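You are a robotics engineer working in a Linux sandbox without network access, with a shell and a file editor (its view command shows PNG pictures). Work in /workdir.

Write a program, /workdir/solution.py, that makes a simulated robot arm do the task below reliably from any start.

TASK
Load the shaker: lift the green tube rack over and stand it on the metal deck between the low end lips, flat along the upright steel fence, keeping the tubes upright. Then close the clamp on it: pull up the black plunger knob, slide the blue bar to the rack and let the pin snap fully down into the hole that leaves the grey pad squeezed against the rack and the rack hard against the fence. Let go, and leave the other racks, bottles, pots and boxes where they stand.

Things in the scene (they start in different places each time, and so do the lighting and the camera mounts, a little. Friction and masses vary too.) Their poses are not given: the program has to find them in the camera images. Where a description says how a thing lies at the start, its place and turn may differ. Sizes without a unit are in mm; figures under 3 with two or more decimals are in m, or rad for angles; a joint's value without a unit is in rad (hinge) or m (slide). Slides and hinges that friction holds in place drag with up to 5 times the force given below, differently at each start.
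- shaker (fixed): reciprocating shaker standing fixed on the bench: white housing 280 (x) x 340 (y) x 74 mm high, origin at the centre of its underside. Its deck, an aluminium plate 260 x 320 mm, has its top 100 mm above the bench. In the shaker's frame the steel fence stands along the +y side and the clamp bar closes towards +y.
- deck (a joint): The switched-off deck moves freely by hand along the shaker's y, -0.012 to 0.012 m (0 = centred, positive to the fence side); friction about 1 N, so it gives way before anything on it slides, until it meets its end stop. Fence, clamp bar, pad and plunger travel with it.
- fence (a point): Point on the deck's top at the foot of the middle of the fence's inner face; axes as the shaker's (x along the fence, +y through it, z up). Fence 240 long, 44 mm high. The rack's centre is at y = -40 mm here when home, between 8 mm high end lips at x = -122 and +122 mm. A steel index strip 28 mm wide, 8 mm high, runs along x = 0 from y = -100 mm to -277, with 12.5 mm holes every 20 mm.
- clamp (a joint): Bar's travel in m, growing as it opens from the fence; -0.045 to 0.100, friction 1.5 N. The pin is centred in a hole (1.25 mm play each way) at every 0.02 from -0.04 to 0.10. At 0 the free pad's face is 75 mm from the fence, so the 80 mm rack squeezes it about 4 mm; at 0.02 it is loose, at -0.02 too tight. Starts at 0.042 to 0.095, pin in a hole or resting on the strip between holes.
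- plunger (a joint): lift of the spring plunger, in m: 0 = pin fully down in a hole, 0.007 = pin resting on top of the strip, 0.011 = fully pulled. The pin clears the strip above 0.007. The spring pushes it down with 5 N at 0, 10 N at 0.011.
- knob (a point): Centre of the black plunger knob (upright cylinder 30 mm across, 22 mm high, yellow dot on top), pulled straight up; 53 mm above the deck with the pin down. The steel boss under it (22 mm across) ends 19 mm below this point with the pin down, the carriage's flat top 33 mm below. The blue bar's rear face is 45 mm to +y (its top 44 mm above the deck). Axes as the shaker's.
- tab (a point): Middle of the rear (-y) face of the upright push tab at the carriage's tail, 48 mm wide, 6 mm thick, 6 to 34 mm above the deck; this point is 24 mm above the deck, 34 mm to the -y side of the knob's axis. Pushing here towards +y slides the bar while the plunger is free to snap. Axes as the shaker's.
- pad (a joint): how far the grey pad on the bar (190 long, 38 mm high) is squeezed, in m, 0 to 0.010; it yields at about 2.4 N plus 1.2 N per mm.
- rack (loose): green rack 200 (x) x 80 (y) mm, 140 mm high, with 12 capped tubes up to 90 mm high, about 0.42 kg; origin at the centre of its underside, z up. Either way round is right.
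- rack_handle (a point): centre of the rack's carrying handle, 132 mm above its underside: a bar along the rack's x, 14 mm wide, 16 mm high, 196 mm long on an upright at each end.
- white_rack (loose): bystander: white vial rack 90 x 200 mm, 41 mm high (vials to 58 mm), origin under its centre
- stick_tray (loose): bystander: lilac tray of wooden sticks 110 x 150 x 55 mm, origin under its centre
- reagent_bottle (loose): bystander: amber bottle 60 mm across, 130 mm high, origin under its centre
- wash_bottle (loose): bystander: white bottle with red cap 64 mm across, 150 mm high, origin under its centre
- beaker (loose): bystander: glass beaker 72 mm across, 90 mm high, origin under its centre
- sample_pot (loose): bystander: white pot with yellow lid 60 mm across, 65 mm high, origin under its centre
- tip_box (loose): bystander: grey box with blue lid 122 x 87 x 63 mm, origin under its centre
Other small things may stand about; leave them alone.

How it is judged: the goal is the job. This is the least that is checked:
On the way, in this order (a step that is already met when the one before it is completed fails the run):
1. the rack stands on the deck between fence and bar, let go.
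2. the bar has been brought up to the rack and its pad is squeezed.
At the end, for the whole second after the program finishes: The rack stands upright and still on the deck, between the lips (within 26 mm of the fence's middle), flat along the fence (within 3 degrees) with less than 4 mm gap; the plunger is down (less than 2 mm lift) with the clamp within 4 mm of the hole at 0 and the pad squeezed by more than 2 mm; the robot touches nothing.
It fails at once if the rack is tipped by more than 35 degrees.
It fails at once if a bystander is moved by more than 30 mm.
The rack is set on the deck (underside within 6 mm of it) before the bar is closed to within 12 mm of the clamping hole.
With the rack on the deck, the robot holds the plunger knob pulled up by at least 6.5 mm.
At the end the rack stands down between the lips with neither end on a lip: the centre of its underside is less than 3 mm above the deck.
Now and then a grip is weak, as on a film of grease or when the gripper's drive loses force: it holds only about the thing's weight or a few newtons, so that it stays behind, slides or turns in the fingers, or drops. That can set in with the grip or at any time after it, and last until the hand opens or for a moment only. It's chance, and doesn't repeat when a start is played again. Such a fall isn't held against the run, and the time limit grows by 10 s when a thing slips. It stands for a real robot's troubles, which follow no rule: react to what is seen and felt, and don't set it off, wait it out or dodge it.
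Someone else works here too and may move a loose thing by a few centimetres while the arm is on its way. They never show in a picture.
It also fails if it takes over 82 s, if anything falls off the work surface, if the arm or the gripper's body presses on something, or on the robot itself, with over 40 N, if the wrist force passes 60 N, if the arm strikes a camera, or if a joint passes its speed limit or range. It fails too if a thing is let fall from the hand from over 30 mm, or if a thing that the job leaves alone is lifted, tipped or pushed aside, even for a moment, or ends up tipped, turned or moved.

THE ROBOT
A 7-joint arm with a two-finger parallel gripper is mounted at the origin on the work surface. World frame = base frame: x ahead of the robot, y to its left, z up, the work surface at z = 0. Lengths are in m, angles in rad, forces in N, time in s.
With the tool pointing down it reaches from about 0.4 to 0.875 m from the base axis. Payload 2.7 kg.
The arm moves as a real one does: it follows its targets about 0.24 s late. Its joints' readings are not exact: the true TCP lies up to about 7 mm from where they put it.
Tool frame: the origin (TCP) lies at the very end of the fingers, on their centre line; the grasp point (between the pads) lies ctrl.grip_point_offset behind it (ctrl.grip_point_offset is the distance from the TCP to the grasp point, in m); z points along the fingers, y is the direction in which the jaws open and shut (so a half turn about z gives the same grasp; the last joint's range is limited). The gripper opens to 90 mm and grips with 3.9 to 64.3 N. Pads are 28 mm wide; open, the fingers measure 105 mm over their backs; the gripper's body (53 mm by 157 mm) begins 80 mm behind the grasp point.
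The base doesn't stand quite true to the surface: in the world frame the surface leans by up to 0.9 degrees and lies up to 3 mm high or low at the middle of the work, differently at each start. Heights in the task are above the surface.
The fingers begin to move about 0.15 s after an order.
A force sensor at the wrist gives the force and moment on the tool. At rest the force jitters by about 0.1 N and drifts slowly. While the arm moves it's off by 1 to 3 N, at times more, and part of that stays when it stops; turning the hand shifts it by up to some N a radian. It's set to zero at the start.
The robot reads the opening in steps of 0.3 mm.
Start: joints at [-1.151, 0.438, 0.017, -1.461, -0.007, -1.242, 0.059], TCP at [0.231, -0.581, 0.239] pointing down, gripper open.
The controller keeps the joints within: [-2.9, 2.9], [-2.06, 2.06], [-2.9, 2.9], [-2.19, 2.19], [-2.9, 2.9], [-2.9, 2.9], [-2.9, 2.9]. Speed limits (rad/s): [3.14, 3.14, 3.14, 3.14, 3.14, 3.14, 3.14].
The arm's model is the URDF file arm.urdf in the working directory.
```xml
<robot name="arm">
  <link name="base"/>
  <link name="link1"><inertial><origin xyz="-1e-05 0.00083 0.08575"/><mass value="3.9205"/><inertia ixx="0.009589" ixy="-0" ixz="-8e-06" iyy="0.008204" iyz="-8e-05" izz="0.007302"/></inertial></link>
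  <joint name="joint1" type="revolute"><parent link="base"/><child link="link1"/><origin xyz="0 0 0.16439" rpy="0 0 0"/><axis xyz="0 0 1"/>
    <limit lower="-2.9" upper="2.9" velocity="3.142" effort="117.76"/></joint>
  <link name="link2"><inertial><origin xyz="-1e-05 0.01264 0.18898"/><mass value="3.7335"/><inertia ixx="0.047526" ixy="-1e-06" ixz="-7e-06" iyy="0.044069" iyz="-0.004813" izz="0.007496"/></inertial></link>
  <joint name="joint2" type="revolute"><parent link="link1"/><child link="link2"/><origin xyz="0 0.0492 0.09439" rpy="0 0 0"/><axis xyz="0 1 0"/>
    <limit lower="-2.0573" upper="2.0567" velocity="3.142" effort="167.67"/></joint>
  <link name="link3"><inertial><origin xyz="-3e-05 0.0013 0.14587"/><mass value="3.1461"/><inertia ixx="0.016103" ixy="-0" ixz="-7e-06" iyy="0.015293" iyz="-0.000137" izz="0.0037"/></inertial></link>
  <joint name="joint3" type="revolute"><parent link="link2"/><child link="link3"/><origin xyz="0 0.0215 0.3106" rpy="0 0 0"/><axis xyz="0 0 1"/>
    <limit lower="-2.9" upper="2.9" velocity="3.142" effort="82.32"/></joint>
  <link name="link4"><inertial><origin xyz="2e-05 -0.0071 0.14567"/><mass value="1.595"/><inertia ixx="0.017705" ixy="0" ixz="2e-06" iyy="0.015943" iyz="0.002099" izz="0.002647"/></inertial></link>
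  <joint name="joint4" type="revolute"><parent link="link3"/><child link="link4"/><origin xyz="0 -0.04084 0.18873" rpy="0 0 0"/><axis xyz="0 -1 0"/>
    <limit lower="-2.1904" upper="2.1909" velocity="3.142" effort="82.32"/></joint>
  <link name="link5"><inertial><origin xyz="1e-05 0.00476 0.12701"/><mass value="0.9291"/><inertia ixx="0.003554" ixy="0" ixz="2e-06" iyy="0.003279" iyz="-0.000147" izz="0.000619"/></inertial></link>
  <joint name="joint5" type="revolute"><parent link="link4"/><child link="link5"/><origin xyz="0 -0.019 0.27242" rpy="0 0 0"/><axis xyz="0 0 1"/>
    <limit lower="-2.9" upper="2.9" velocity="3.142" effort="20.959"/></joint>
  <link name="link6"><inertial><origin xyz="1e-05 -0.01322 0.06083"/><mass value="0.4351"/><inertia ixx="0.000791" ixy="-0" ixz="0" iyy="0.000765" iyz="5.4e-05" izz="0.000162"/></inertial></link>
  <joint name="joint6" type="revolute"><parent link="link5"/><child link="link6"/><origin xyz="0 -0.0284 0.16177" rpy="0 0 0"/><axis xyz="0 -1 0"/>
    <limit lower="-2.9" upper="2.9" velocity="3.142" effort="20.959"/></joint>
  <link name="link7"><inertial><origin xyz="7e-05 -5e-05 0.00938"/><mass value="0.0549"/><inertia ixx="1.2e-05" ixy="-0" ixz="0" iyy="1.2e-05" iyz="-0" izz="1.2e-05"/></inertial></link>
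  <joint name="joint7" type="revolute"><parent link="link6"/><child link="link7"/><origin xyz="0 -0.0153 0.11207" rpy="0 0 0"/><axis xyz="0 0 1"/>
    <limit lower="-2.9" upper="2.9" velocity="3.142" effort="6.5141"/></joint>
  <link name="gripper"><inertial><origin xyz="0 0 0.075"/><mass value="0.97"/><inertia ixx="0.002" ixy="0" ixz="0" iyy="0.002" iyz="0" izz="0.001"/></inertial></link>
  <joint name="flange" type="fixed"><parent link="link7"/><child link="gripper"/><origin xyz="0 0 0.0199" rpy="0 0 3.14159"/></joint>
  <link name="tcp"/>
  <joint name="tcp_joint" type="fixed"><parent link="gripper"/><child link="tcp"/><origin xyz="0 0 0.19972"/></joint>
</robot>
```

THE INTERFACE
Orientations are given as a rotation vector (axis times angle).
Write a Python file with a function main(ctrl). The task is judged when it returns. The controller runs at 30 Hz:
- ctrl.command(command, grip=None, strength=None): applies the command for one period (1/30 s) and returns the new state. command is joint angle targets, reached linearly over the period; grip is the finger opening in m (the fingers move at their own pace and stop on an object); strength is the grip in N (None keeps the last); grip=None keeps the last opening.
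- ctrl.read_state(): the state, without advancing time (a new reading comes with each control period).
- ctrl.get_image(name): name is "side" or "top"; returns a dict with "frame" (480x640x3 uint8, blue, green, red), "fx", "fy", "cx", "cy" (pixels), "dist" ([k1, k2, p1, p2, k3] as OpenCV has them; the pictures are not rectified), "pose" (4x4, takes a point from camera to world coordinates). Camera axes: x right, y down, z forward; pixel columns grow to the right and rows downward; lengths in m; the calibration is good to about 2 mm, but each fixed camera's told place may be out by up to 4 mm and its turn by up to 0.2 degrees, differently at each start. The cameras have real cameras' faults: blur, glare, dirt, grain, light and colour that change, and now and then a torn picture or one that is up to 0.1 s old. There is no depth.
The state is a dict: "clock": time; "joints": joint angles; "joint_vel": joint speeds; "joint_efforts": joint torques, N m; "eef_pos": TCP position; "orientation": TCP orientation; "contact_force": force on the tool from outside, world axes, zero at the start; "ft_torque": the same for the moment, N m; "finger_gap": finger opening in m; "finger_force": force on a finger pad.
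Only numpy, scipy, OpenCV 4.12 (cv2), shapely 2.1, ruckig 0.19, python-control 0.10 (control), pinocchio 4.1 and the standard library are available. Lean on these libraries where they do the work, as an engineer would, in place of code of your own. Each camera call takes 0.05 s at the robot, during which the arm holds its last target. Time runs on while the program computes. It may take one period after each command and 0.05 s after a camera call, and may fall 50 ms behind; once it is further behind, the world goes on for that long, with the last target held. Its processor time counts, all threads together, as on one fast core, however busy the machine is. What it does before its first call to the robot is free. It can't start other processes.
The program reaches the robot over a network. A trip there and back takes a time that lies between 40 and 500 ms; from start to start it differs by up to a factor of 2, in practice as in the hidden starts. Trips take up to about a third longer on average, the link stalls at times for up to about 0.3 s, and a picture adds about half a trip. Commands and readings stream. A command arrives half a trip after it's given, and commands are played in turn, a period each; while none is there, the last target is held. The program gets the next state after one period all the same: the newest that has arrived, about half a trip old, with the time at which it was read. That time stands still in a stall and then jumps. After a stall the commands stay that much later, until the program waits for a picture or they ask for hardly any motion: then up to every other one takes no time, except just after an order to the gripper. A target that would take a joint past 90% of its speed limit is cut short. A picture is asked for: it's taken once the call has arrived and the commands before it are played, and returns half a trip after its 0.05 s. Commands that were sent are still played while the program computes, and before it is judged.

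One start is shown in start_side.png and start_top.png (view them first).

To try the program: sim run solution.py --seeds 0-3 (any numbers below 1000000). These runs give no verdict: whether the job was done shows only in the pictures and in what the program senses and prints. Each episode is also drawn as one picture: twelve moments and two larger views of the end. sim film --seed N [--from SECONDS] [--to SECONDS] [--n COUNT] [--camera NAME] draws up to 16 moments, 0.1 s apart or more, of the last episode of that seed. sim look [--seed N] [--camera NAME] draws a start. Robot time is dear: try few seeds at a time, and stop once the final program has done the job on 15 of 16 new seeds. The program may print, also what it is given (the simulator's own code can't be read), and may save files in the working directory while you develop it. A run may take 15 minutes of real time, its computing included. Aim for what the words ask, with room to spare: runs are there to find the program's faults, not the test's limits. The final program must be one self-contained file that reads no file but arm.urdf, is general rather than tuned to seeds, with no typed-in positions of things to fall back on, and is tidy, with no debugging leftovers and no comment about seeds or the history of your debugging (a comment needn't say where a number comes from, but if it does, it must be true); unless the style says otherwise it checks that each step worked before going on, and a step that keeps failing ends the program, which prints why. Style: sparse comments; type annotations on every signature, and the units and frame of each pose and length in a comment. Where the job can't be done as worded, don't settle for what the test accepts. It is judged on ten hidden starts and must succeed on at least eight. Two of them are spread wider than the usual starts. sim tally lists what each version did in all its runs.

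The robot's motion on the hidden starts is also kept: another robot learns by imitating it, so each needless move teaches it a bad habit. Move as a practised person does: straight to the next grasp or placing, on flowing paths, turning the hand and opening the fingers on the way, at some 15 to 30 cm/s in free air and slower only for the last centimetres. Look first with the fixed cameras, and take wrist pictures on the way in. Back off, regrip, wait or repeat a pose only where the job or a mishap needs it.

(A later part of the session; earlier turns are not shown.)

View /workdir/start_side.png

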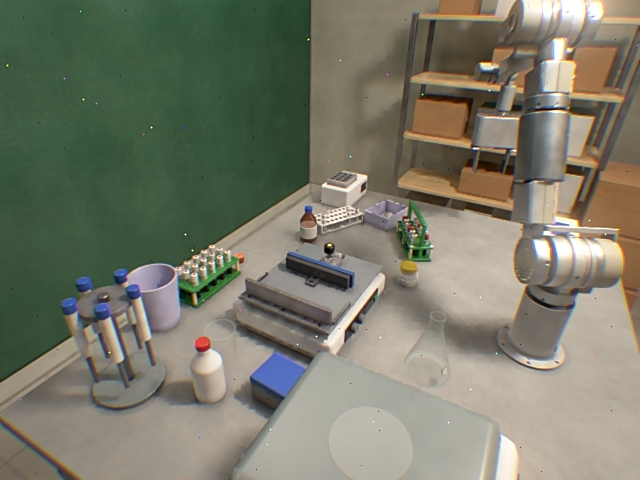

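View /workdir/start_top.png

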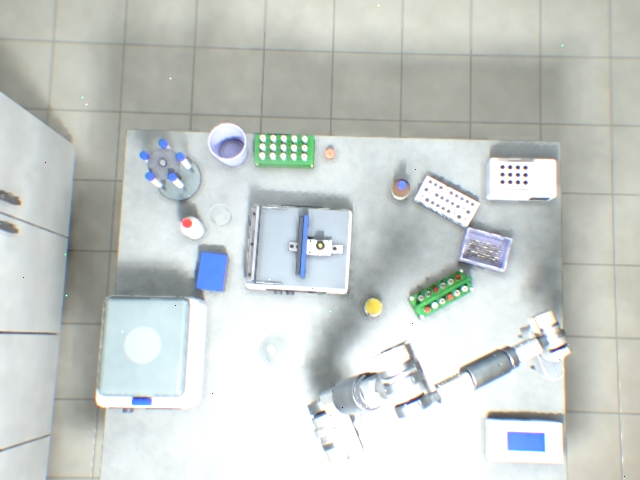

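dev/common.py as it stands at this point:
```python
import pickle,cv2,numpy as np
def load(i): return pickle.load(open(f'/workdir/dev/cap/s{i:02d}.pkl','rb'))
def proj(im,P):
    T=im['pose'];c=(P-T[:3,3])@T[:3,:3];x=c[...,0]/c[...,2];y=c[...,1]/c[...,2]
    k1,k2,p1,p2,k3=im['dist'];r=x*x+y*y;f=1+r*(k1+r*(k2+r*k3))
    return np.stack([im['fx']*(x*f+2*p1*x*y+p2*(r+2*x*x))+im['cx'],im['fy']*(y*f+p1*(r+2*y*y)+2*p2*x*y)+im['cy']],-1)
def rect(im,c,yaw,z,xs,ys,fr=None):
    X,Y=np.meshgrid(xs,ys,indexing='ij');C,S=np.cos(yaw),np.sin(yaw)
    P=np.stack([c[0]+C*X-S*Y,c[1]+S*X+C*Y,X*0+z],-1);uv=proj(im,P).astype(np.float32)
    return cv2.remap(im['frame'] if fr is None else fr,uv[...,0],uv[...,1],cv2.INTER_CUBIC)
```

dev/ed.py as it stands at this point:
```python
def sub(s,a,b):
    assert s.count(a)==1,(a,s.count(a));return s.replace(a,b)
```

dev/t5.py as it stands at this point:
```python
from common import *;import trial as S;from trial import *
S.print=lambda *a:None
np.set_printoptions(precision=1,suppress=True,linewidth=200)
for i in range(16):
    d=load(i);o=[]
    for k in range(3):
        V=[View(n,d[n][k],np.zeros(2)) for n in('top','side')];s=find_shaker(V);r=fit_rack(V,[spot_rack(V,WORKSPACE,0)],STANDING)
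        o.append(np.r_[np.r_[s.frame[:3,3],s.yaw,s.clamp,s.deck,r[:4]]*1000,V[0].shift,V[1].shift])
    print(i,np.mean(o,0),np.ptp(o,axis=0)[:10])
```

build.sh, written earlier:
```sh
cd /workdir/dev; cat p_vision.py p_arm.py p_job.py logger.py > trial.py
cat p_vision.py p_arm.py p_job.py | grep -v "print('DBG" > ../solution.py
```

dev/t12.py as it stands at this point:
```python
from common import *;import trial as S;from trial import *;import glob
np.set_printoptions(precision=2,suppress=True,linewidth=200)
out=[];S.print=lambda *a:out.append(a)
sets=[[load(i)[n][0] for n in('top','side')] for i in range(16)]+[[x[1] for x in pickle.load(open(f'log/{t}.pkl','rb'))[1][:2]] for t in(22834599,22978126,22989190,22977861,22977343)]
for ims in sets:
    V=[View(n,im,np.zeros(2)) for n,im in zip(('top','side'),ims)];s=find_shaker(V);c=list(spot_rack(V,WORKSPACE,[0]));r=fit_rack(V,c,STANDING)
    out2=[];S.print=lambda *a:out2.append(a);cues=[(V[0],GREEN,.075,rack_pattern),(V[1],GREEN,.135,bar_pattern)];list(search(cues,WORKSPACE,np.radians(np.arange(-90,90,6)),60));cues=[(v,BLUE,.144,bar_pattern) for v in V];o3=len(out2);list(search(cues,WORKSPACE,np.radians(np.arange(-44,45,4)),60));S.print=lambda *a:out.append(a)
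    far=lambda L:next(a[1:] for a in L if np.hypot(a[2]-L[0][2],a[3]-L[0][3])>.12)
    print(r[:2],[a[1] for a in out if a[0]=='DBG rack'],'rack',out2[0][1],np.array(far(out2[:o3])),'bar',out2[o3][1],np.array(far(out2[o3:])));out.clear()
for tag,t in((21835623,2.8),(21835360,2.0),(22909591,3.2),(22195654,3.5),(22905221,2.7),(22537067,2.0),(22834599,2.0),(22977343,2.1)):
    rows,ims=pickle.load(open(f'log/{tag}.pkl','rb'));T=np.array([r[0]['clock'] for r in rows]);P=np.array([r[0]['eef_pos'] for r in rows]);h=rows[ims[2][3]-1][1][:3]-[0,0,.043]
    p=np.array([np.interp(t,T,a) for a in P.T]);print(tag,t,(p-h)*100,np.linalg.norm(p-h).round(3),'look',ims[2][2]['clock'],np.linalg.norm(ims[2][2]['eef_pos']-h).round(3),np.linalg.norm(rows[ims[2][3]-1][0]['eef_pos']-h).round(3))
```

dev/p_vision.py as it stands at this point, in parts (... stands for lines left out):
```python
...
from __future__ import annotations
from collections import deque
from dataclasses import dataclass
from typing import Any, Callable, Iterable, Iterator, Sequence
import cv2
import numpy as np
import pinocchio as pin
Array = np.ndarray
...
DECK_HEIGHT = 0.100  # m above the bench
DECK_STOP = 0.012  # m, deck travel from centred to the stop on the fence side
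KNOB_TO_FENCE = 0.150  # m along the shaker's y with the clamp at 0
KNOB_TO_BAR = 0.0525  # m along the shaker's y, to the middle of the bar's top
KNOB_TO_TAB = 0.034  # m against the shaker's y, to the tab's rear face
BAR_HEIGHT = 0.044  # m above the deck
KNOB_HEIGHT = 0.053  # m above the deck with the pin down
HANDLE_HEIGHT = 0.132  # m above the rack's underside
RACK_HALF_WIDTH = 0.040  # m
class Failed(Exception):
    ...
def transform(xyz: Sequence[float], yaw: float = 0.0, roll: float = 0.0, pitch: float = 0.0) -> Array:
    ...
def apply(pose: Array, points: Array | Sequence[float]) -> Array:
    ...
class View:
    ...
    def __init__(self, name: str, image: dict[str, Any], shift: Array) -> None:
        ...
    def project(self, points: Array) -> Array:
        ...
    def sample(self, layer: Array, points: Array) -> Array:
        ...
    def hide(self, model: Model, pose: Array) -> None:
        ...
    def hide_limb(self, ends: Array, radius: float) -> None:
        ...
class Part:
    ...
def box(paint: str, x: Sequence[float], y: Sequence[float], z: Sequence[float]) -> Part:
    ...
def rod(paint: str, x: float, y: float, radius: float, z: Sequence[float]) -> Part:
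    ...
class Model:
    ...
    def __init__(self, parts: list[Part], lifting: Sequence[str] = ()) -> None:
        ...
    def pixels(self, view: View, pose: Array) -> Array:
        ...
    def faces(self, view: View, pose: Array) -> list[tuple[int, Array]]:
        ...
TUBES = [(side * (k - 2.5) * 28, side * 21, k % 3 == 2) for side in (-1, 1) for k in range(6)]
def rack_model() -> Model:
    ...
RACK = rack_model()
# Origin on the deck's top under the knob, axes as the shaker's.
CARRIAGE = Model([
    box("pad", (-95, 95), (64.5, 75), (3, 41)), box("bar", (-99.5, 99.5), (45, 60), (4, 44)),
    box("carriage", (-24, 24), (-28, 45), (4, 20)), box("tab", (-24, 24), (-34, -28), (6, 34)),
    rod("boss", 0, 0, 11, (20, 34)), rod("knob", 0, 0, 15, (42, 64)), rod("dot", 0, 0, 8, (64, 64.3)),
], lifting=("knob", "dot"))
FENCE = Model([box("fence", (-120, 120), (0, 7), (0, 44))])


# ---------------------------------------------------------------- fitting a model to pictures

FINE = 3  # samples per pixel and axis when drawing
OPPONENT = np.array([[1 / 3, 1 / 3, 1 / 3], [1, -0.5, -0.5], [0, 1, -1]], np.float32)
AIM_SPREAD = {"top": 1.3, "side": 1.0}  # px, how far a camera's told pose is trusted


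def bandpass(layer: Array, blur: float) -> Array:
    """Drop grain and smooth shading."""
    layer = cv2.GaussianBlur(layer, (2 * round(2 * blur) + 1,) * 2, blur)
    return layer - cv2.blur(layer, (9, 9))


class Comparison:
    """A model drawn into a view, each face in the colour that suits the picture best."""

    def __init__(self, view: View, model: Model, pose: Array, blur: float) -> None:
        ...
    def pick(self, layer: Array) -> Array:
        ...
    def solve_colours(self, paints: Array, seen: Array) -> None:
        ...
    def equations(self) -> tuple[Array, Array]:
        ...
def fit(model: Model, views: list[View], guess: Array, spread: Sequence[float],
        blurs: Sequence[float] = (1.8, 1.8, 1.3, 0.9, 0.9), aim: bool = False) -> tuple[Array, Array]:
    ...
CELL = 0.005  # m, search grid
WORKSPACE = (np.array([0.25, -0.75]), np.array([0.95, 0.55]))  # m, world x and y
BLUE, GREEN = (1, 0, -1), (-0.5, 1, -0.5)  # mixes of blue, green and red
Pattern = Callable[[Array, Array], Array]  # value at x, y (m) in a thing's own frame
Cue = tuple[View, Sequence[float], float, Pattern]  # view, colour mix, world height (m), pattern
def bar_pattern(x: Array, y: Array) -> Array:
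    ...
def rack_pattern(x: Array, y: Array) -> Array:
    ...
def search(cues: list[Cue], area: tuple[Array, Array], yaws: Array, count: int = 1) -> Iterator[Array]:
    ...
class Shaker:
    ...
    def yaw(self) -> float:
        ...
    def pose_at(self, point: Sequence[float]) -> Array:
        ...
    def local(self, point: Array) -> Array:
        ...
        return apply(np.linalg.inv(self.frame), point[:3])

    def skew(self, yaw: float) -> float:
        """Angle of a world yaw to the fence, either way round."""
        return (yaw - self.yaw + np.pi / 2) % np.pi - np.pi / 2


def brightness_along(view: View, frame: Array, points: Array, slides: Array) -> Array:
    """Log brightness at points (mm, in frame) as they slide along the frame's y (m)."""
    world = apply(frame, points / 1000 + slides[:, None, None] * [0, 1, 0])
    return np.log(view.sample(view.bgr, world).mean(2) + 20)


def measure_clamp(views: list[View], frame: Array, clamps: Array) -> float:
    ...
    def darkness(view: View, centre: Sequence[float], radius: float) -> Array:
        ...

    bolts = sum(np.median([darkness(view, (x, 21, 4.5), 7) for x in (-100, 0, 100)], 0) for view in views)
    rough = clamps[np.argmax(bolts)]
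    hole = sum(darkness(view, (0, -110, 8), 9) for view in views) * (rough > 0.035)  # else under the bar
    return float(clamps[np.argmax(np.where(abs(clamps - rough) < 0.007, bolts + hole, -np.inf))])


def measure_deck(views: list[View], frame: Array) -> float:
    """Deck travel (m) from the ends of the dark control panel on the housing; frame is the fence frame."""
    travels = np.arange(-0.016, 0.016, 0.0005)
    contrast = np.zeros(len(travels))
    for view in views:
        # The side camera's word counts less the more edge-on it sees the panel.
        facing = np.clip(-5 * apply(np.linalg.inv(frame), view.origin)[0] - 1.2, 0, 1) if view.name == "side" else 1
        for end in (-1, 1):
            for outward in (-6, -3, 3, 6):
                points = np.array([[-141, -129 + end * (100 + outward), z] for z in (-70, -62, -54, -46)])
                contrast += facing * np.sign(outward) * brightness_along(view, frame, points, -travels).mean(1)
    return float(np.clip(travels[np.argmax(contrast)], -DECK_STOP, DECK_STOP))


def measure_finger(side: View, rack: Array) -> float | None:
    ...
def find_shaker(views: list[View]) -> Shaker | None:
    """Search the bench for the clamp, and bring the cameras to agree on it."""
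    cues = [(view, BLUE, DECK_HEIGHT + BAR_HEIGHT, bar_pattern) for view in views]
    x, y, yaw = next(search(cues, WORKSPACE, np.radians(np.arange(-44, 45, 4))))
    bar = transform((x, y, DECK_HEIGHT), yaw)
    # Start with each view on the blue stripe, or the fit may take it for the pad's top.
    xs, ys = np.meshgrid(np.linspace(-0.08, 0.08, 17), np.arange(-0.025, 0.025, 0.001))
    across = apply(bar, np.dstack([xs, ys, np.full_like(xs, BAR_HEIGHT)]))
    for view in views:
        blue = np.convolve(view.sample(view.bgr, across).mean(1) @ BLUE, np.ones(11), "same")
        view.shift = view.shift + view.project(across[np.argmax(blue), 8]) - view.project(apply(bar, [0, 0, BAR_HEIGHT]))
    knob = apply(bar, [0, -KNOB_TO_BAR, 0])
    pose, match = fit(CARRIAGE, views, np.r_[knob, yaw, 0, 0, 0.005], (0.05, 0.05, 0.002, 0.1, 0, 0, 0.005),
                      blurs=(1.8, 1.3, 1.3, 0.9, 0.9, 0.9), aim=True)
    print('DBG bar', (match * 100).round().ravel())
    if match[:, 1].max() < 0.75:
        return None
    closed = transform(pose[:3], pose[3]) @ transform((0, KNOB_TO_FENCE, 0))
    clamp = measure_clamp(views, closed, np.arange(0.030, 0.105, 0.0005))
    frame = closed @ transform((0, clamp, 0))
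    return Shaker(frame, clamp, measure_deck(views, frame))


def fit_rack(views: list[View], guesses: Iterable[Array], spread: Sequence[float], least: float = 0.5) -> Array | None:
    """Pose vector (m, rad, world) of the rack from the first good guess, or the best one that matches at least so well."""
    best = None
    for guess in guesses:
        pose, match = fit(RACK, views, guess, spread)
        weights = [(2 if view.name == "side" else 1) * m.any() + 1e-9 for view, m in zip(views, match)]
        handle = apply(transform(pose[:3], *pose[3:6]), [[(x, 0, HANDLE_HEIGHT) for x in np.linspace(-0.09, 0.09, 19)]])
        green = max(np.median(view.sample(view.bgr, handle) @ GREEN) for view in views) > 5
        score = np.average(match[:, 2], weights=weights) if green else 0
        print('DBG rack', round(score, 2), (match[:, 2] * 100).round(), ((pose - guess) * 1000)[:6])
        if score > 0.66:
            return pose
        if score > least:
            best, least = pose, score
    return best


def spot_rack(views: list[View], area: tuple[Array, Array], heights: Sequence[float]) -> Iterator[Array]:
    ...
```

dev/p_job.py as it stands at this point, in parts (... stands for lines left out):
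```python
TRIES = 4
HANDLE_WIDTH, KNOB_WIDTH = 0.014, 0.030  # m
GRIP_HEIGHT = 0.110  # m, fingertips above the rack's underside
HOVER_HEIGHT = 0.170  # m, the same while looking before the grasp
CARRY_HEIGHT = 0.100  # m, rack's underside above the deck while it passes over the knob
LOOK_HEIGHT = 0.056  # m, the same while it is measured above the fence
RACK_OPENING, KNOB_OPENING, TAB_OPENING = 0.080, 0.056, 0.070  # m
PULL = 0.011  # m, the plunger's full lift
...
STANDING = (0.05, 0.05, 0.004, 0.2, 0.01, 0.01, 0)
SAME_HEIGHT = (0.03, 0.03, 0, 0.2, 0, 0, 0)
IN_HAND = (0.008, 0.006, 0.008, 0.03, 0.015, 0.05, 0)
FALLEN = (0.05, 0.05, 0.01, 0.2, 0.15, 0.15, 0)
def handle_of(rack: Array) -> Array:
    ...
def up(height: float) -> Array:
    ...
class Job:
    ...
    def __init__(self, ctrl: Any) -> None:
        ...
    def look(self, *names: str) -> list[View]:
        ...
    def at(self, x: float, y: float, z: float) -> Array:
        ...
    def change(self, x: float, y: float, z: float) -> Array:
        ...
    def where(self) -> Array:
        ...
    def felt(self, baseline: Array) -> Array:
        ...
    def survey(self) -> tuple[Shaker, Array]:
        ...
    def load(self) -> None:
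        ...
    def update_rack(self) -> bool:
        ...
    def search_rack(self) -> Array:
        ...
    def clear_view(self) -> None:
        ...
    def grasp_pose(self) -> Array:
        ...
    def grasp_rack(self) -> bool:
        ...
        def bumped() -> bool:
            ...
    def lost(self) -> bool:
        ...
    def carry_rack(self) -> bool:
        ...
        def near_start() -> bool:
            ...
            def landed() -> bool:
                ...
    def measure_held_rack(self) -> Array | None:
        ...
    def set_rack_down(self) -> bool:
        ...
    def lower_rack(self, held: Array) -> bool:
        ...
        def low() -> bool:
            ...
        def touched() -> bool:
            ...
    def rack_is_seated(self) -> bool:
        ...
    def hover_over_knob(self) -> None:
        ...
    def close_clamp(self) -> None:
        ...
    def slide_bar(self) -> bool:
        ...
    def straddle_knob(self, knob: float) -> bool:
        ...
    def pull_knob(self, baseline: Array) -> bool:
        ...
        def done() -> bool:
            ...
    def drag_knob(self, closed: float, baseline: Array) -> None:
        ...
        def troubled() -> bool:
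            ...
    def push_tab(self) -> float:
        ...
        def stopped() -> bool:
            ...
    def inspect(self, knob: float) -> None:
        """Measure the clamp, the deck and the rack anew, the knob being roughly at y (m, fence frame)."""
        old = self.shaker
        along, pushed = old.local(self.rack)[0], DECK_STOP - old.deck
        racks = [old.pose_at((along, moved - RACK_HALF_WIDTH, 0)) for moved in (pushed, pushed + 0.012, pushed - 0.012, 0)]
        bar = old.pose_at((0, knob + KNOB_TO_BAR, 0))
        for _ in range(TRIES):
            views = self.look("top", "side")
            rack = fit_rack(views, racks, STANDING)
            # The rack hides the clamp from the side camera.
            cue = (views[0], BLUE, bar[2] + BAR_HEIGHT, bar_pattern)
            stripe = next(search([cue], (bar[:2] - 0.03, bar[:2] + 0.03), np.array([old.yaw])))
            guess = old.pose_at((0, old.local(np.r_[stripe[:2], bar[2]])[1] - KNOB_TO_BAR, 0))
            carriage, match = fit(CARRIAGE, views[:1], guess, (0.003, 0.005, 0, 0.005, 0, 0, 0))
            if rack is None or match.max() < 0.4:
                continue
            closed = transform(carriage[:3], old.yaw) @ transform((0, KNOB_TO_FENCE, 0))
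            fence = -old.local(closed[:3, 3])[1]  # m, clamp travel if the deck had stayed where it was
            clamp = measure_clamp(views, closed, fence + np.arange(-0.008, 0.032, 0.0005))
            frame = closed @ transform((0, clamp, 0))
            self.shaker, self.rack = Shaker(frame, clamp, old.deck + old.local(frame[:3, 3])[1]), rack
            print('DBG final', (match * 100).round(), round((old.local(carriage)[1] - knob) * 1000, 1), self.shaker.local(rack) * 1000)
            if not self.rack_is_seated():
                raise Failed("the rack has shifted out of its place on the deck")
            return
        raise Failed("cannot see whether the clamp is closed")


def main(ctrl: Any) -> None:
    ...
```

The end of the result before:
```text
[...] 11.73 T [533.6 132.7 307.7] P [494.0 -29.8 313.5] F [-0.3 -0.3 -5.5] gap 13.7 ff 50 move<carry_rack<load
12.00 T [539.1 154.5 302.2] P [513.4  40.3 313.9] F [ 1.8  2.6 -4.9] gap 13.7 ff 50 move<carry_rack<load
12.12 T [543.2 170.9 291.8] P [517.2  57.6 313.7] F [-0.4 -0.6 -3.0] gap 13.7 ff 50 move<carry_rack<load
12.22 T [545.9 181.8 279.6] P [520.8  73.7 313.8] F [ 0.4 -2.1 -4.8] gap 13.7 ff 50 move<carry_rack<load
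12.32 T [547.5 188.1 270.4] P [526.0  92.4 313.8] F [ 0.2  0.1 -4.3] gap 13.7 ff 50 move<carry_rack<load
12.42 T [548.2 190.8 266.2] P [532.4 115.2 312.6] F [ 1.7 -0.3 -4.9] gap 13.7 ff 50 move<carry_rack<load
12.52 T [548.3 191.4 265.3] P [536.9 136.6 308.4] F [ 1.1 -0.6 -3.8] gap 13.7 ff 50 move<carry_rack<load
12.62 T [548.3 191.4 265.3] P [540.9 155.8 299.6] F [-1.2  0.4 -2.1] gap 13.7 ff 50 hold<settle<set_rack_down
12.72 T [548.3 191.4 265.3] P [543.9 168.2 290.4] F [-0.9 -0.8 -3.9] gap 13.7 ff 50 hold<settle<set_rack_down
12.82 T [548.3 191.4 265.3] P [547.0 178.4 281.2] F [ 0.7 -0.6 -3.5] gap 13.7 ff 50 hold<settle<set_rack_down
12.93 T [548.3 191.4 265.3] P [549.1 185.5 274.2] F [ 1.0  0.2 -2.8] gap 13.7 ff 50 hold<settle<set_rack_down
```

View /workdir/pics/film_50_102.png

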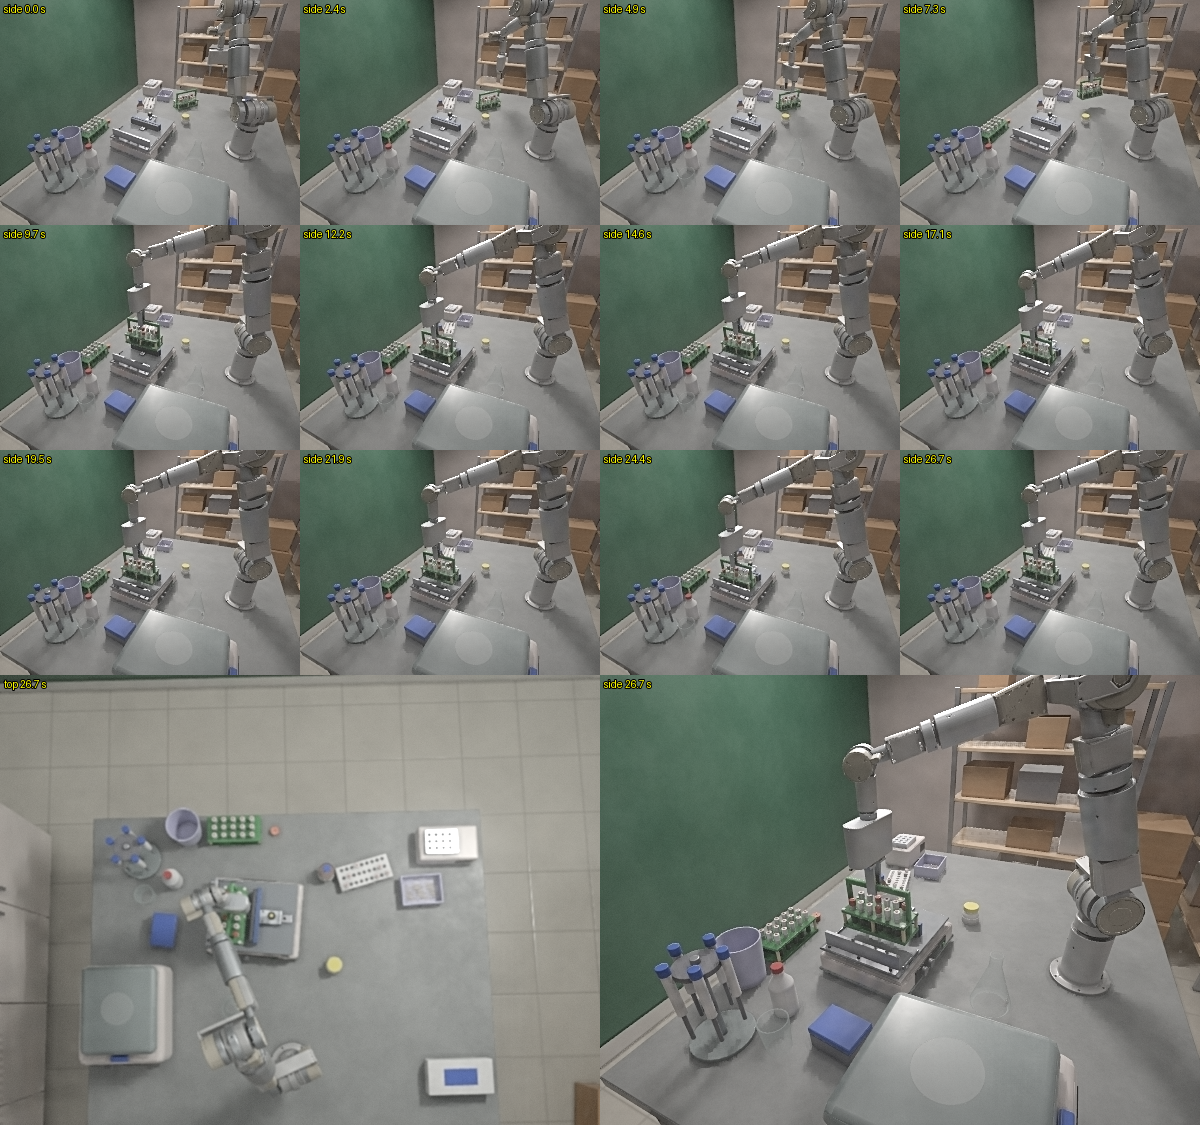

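```bash
cd /workdir/dev; cat > t13.py <<'E'
from common import *;import trial as S;from trial import *
S.print=lambda *a:None
sets=[[x[1] for x in pickle.load(open(f'log/{t}.pkl','rb'))[1][:2]] for t in(23266413,22989190,22977343)]+[[load(i)[n][0] for n in('top','side')] for i in(0,9,11,12)]
o=[]
for ims in sets:
    V=[View(n,im,np.zeros(2)) for n,im in zip(('top','side'),ims)];s=find_shaker(V);r=[];F=s.frame@transform((0,-s.clamp,0))
    for v in V:
        Y,X=np.meshgrid(np.arange(-.1,.15,.0007),np.arange(.135,-.135,-.0012));a=v.sample(v.bgr,apply(F,np.dstack([X,Y,X*0+.006])));a=(a*235/np.percentile(a,98)).clip(0,255).astype(np.uint8)
        u=int((s.clamp+.121)/.0007);a[:8,u]=(0,0,255);r.append(a)
    cl=np.arange(.02,.11,.0005);ring=np.array([[np.cos(t),np.sin(t),0] for t in np.arange(8)*np.pi/4]);P=np.full((225,900,3),255,np.uint8)
    def dk(v,c,R):
        x=brightness_along(v,F,np.vstack([R*ring,1.5*ring])+c,cl);return np.percentile(x[:,:8],25,axis=1)-x[:,8:].mean(1)
    for v,col in zip(V,((255,0,0),(0,0,255))):
        for y0,f in((80,np.median([dk(v,(x,21,4.5),7) for x in(-100,0,100)],0)*100),(190,dk(v,(0,-110,8),9)*50)):cv2.polylines(P,[np.c_[(cl-.02)*1e4,y0-f].astype(np.int32)],False,col)
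    for c in range(30,110,10):cv2.putText(P,str(c),((c-20)*10-8,220),0,.4,0)
    o.append(np.hstack([r[0][:225],r[1][:225],P]))
cv2.imwrite('a.png',np.vstack(o))
E
python t13.py
```

View /workdir/dev/a.png

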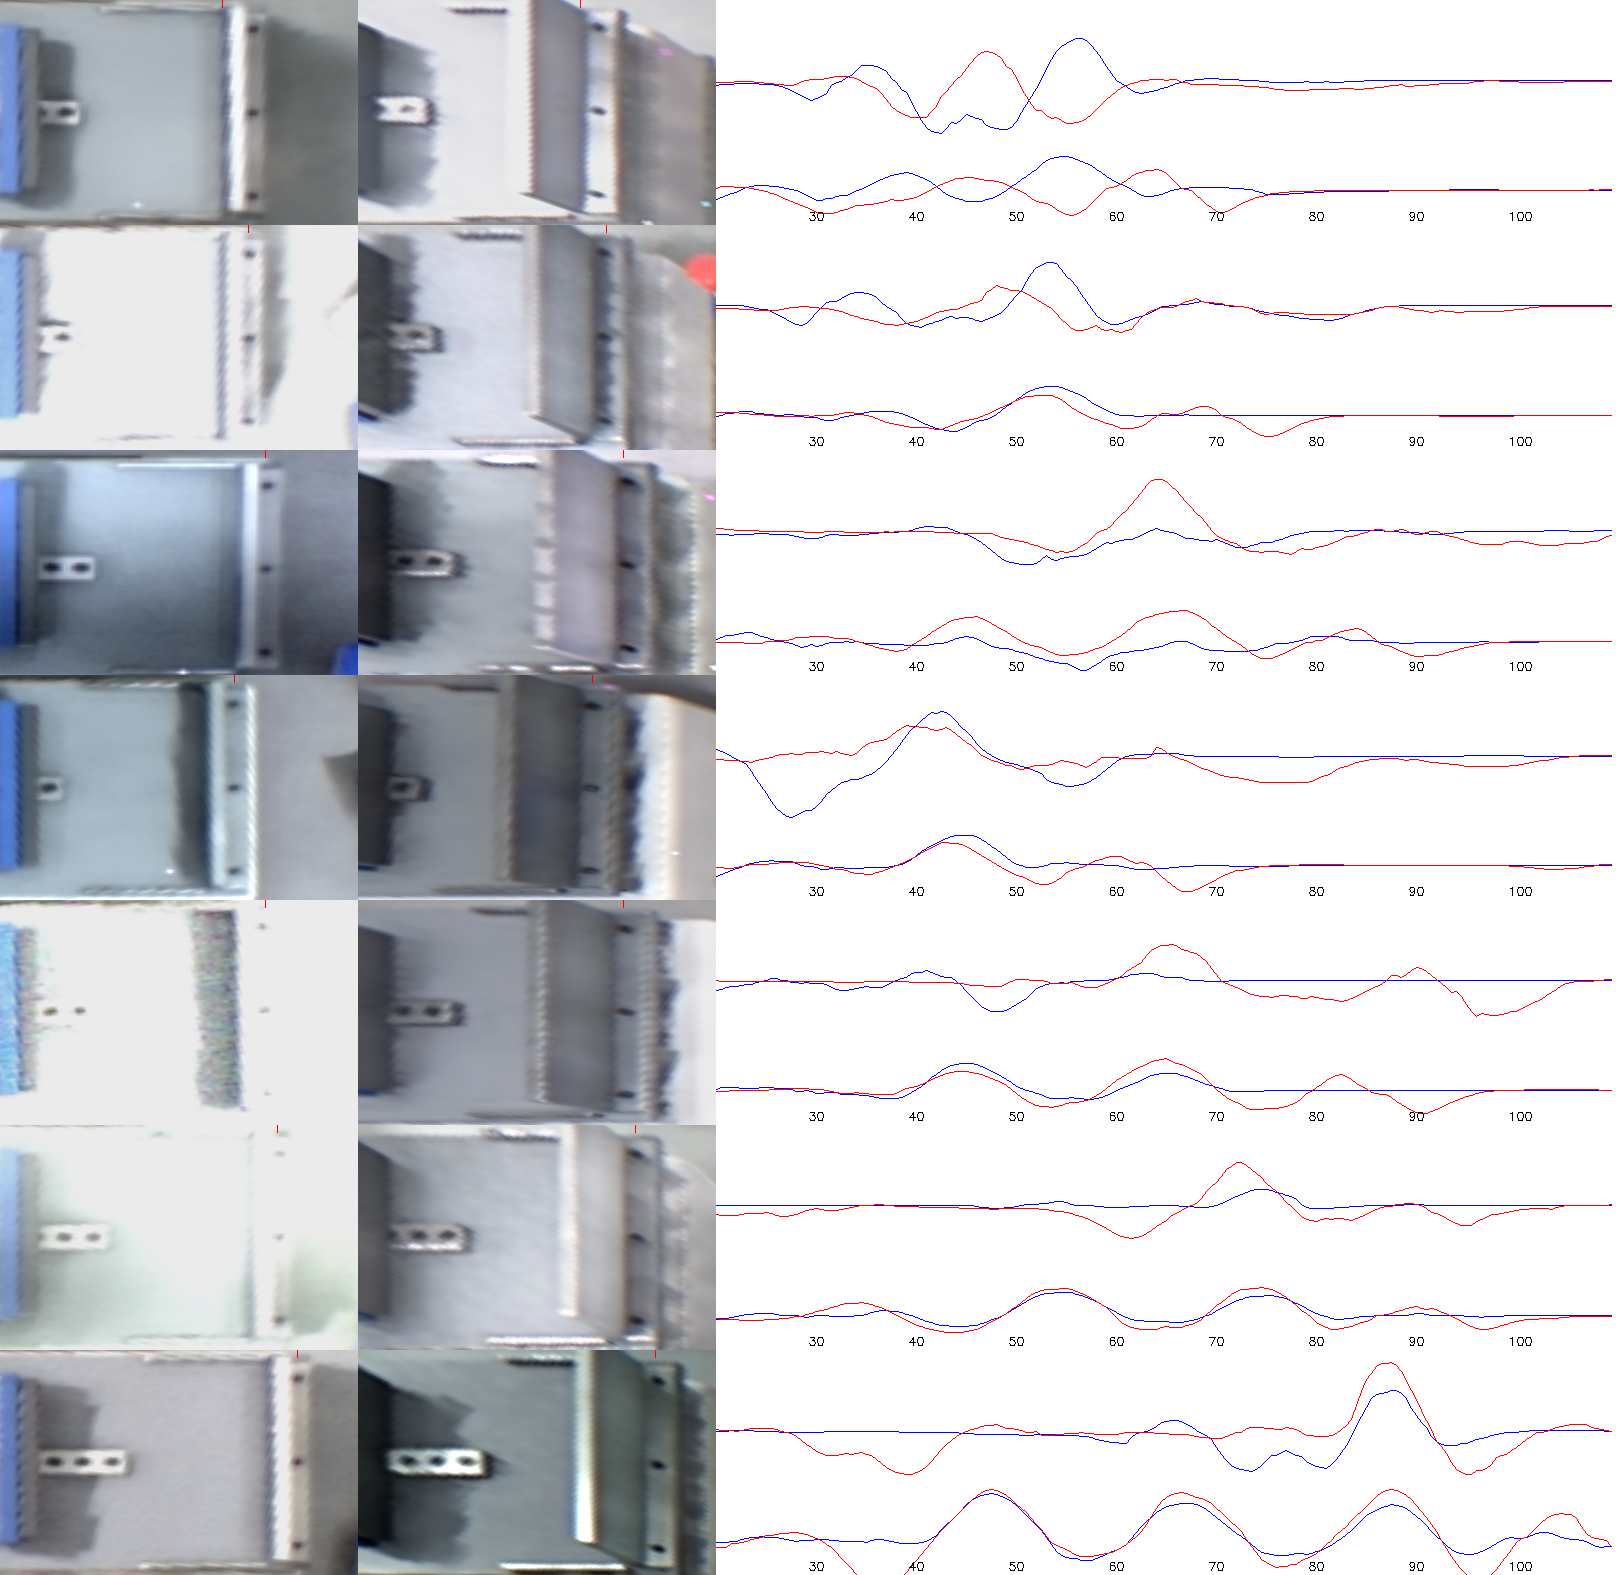

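```bash
cd /workdir/dev; python - <<'E'
from ed import sub
s=open('p_vision.py').read()
s=sub(s,'''FENCE = Model([box("fence", (-120, 120), (0, 7), (0, 44))])
''','''FENCE = Model([box("fence", (-120, 120), (0, 7), (0, 44))])
BOLTS = [(x, 21, 4.5) for x in (-100, 0, 100)]  # mm, fence frame: the dark bolts in the fence's foot
FIRST_HOLE = (0, -110, 8)  # mm, fence frame


def deck_model(clamp: float) -> Model:
    """The carriage with the strip's front end and the fence's bolts, for a clamp travel (m)."""
    fence = 1000 * (KNOB_TO_FENCE + clamp)  # mm, carriage frame
    marks = [box("strip", (-14, 14), (75, fence - 100), (0, 8))]
    marks += [rod("hole", 0, y, 6.25, (8, 8.1)) for y in np.arange(fence + FIRST_HOLE[1], 75, -20)]
    marks += [rod("bolt", x, fence + y, 4, (z - 0.1, z)) for x, y, z in BOLTS]
    return Model(CARRIAGE.parts + marks, lifting=("knob", "dot"))
''')
a=s.index("def brightness_along");b=s.index("def measure_deck")
s=s[:a]+'''def brightness(view: View, frame: Array, points: Array, slides: Array) -> Array:
    """Log brightness at points (mm, in frame), one row for each slide (m, frame's axes) of them."""
    world = apply(frame, points / 1000 + slides[:, None])
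    return np.log(view.sample(view.bgr, world).mean(2) + 20)


def spot_fence(views: list[View], frame: Array, clamps: Array) -> tuple[float, list[Array]]:
    """Clamp travel (m) from the fence's bolts and the strip's first hole; frame is the fence frame at clamp 0.

    Also where each of the top and side views puts the fence (m, in frame).
    """
    slides = np.stack(np.meshgrid(np.arange(-0.009, 0.0091, 0.0015), clamps, [0.0]), -1).reshape(-1, 3)
    ring = np.array([[np.cos(t), np.sin(t), 0] for t in np.arange(8) * np.pi / 4])

    def darkness(view: View, centre: Sequence[float], radius: float) -> Array:
        values = brightness(view, frame, np.vstack([radius * ring, 1.5 * ring[::2]]) + centre, slides)
        return np.maximum(values[:, :8].min(1) - values[:, 8:].mean(1), 0).reshape(len(clamps), -1)

    bolts = [np.median([darkness(view, bolt, 7) for bolt in BOLTS], 0) for view in views]
    apart = abs(clamps[:, None] - clamps)
    votes = sum((np.exp(-(apart / slack) ** 2) * b.max(1)).max(1) for b, slack in zip(bolts, (0.004, 0.012)))
    rough = clamps[np.argmax(votes)]
    places, strengths = [], []
    for view, score in zip(views, bolts):
        if rough > 0.035:  # else the hole is under the bar
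            score = score + darkness(view, FIRST_HOLE, 9)
        score = score * (abs(clamps - rough) < 0.012)[:, None]
        places.append(slides[np.argmax(score)])
        strengths.append(score.max())
    # The top view is the surer of the two, unless the marks are washed out in it.
    clamp = places[0 if strengths[0] > 0.08 else 1][1]
    print('DBG fence', np.array(places)[:, :2].ravel() * 1000, np.array(strengths) * 100, [round(b.max() * 100) for b in bolts])
    return clamp, [place if strength > 0.08 else np.array([0, clamp, 0]) for place, strength in zip(places, strengths)]


'''+s[b:]
s=sub(s,"brightness_along(view, frame, points, -travels)","brightness(view, frame, points, np.outer(travels, [0, -1, 0]))")
a=s.index("    pose, match = fit(CARRIAGE");b=s.index("def fit_rack")
s=s[:a]+'''    guess, spread = np.r_[knob, yaw, 0, 0, 0.005], (0.05, 0.05, 0.002, 0.1, 0, 0, 0.005)
    pose, match = fit(CARRIAGE, views, guess, spread, blurs=(1.8, 1.3, 1.3, 0.9), aim=True)
    print('DBG bar', (match * 100).round().ravel())
    if match[:, 1].max() < 0.75:
        return None
    # Shift each view onto the marks it shows, then fit the carriage and the marks together.
    closed = transform(pose[:3], pose[3]) @ transform((0, KNOB_TO_FENCE, 0))
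    clamp, places = spot_fence(views, closed, np.arange(0.025, 0.11, 0.001))
    for view, place in zip(views, places):
        view.shift = view.shift + view.project(apply(closed, place)) - view.project(apply(closed, [0, clamp, 0]))
    guess[[0, 1, 3]] = pose[[0, 1, 3]]
    for view in views:
        view.shift = view.shift + view.project(pose[:3]) - view.project(guess[:3])
    pose, match = fit(deck_model(clamp), views, guess, spread, blurs=(1.3, 0.9, 0.9), aim=True)
    closed = transform(pose[:3], pose[3]) @ transform((0, KNOB_TO_FENCE, 0))
    clamp, places = spot_fence(views, closed, clamp + np.arange(-0.008, 0.008, 0.0005))
    print('DBG deck', (match * 100).round().ravel(), round(pose[6] * 1000, 1))
    frame = closed @ transform((0, clamp, 0))
    return Shaker(frame, clamp, measure_deck(views, frame))


'''+s[b:]
open('p_vision.py','w').write(s)
s=open('p_job.py').read()
s=sub(s,"clamp = measure_clamp(views, closed,","clamp, _ = spot_fence(views, closed,")
open('p_job.py','w').write(s)
E
sh build.sh; cat > t5.py <<'E'
from common import *;import trial as S;from trial import *;import time
out=[];S.print=lambda *a:out.append(a)
np.set_printoptions(precision=1,suppress=True,linewidth=250)
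sets=[[load(i)[n][0] for n in('top','side')] for i in range(16)]+[[x[1] for x in pickle.load(open(f'log/{t}.pkl','rb'))[1][:2]] for t in(22834599,22978126,22989190,22977861,22977343,23266413)]
for i,ims in enumerate(sets):
    V=[View(n,im,np.zeros(2)) for n,im in zip(('top','side'),ims)];t=time.process_time();s=find_shaker(V);t=time.process_time()-t;r=fit_rack(V,spot_rack(V,WORKSPACE,[0]),STANDING)
    f=[a for a in out if a[0]=='DBG fence'];d=[a for a in out if a[0]=='DBG deck'][0]
    print(i,np.r_[s.frame[:3,3],s.yaw,s.clamp,s.deck,r[2]]*1000,np.r_[V[0].shift,V[1].shift],*f[0][1:],'->',f[1][1],d[2],round(t,2));out.clear()
E
OPENBLAS_NUM_THREADS=1 python t5.py
```

```text
0 [530.5 279.8 100.5 227.5  43.    0.    1.1] [-1.8  0.6  0.2 -0.4] [-0.  43.   1.5 44. ] [68.6 32.4] [38, 9] -> [-0.  43.   1.5 44. ] 6.5 0.45
1 [581.1 280.5  99.6  34.1  55.    9.   -1.4] [-2.  -0.6  0.6  0.7] [ 1.5 55.  -0.  51. ] [46.4 57.9] [34, 27] -> [ 1.5 55.  -0.  53.5] 6.4 0.37
2 [528.3 237.3  98.4  38.5  47.5   3.   -2.4] [ 1.2 -0.1  0.   0. ] [-0. 48. -0. 48.] [123.3  73. ] [43, 21] -> [-0.  47.5 -0.  48. ] 6.8 0.5
3 [ 580.   228.1   98.4 -205.4   77.    -5.5   -2.1] [-0.5  0.2  0.2  1.1] [-0.  77.   1.5 75. ] [124.4  63.9] [43, 31] -> [-0.  77.   1.5 75. ] 7.6 0.41
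4 [ 592.5  253.1  100.  -108.9   95.5   -9.5   -3.7] [-1.2  0.5 -0.1  0.4] [ 1.5 95.   3.  91. ] [92.3 33. ] [33, 24] -> [ 1.5 95.5  3.  92.5] 5.4 0.46
5 [ 615.9  254.9   99.7 -209.3   71.    10.5    0.8] [ 0.2  1.1 -0.9  0.6] [-0. 71. -0. 71.] [87.1 72.7] [33, 20] -> [-0.  71.  -0.  70.5] 7.1 0.38
6 [572.2 238.7 100.3 -56.4  48.    3.5   0.6] [ 0.1  0.8 -0.4  0. ] [ 1.5 48.   3.  48. ] [113.1  73. ] [45, 45] -> [ 1.5 48.   3.  47.5] 7.9 0.41
7 [ 588.7  275.7   99.3 -135.    67.5    5.5   -3.6] [-0.1  0.7 -0.1 -0.2] [-0. 68.  3. 66.] [87.6 91.6] [40, 33] -> [-0.  67.5  1.5 65.5] 7.0 0.51
8 [530.6 267.6 100.3 146.1  68.  -10.    1.1] [-0.1 -0.7  0.4 -0.3] [ 1.5 68.   1.5 66. ] [169.5  99.9] [59, 48] -> [-0.  68.   1.5 66. ] 7.5 0.51
9 [569.4 227.3  97.9 149.3  64.  -12.    2.7] [ 0.6 -0.5  0.2  2.2] [ 3.  64.   1.5 64. ] [54.9 79.2] [16, 26] -> [ 1.5 64.   1.5 63.5] 6.3 0.46
10 [ 611.   227.2  100.2 -174.7   92.    -1.     1.5] [-0.6  0.2 -0.4  1. ] [ 1.5 92.   1.5 93. ] [83.  31.2] [32, 6] -> [ 1.5 92.   1.5 93. ] 7.6 0.52
11 [ 569.2  257.3   98.5 -233.9   74.5    9.    -0.3] [ 0.7  2.5 -0.9 -0.1] [ 1.5 75.   4.5 74. ] [53.8 84.7] [16, 35] -> [-0.  74.5  1.5 73. ] 7.7 0.43
12 [ 568.6  287.2   99.4 -162.9   87.     9.5    3. ] [-0.4  0.  -0.  -0.1] [-0.  87.  -1.5 88. ] [100.2 127.3] [40, 68] -> [-0.  87.  -1.5 88. ] 8.2 0.5
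13 [ 602.4  273.6   99.4 -113.3   94.    10.     1.8] [-1.9 -0.2  0.5  1.3] [ 1.5 94.   1.5 94. ] [118.2 113.4] [38, 45] -> [ 1.5 94.  -0.  94. ] 7.5 0.54
14 [554.8 241.3 100.1 181.1  71.5  -1.5   1.2] [ 0.   0.7 -0.3 -0.4] [-0.  71.  -1.5 72. ] [113.9  99.8] [48, 32] -> [-0.  71.5 -1.5 72.5] 6.7 0.51
15 [ 597.8  264.5   99.  -228.7   94.    -1.5   -4.3] [-1.   0.3 -0.   0.7] [-0. 94.  3. 91.] [92.  74.8] [35, 58] -> [-0.  94.   1.5 92. ] 5.4 0.55
16 [576.5 229.1 100.5 -75.9  84.  -10.    3.7] [-0.   1.4 -0.7 -0.5] [ 1.5 84.   3.  87. ] [83.8 57.8] [46, 10] -> [-0. 84. -0. 85.] 8.3 0.56
17 [589.2 233.2 101.  -65.8  43.5   6.   -3.4] [-2.2  2.  -0.2 -1.3] [-0. 43.  6. 43.] [81.8 26.3] [40, 16] -> [-0.  43.5  1.5 43. ] 6.4 0.6
18 [ 561.   238.    99.1 -191.5   53.5    4.5   -2.4] [ 0.6 -0.3  0.4 -0.3] [-0. 53.  3. 51.] [84.3 45. ] [28, 27] -> [-0.  53.5  3.  50.5] 7.5 0.58
19 [ 585.5  269.5  100.1 -219.4   91.    -5.5   -2.5] [-1.2  0.8  0.2 -0.8] [-0. 91.  3. 89.] [91.  86.8] [41, 40] -> [-0. 91.  3. 89.] 6.8 0.52
20 [545.5 250.3  99.2   5.6  65.5   4.5   1. ] [ 1.4  0.9 -0.8 -0.2] [-9.  65.  -4.5 65. ] [100.7  83. ] [23, 44] -> [-0.  65.5 -0.  65. ] 7.8 0.49
21 [ 555.9  263.2  100.5 -101.7   55.     8.5   -3.2] [-2.2 -0.5  0.9 -0.7] [-0. 55.  3. 46.] [90.1 79.7] [37, 38] -> [-0.  55.   1.5 53.5] 6.8 0.46
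```

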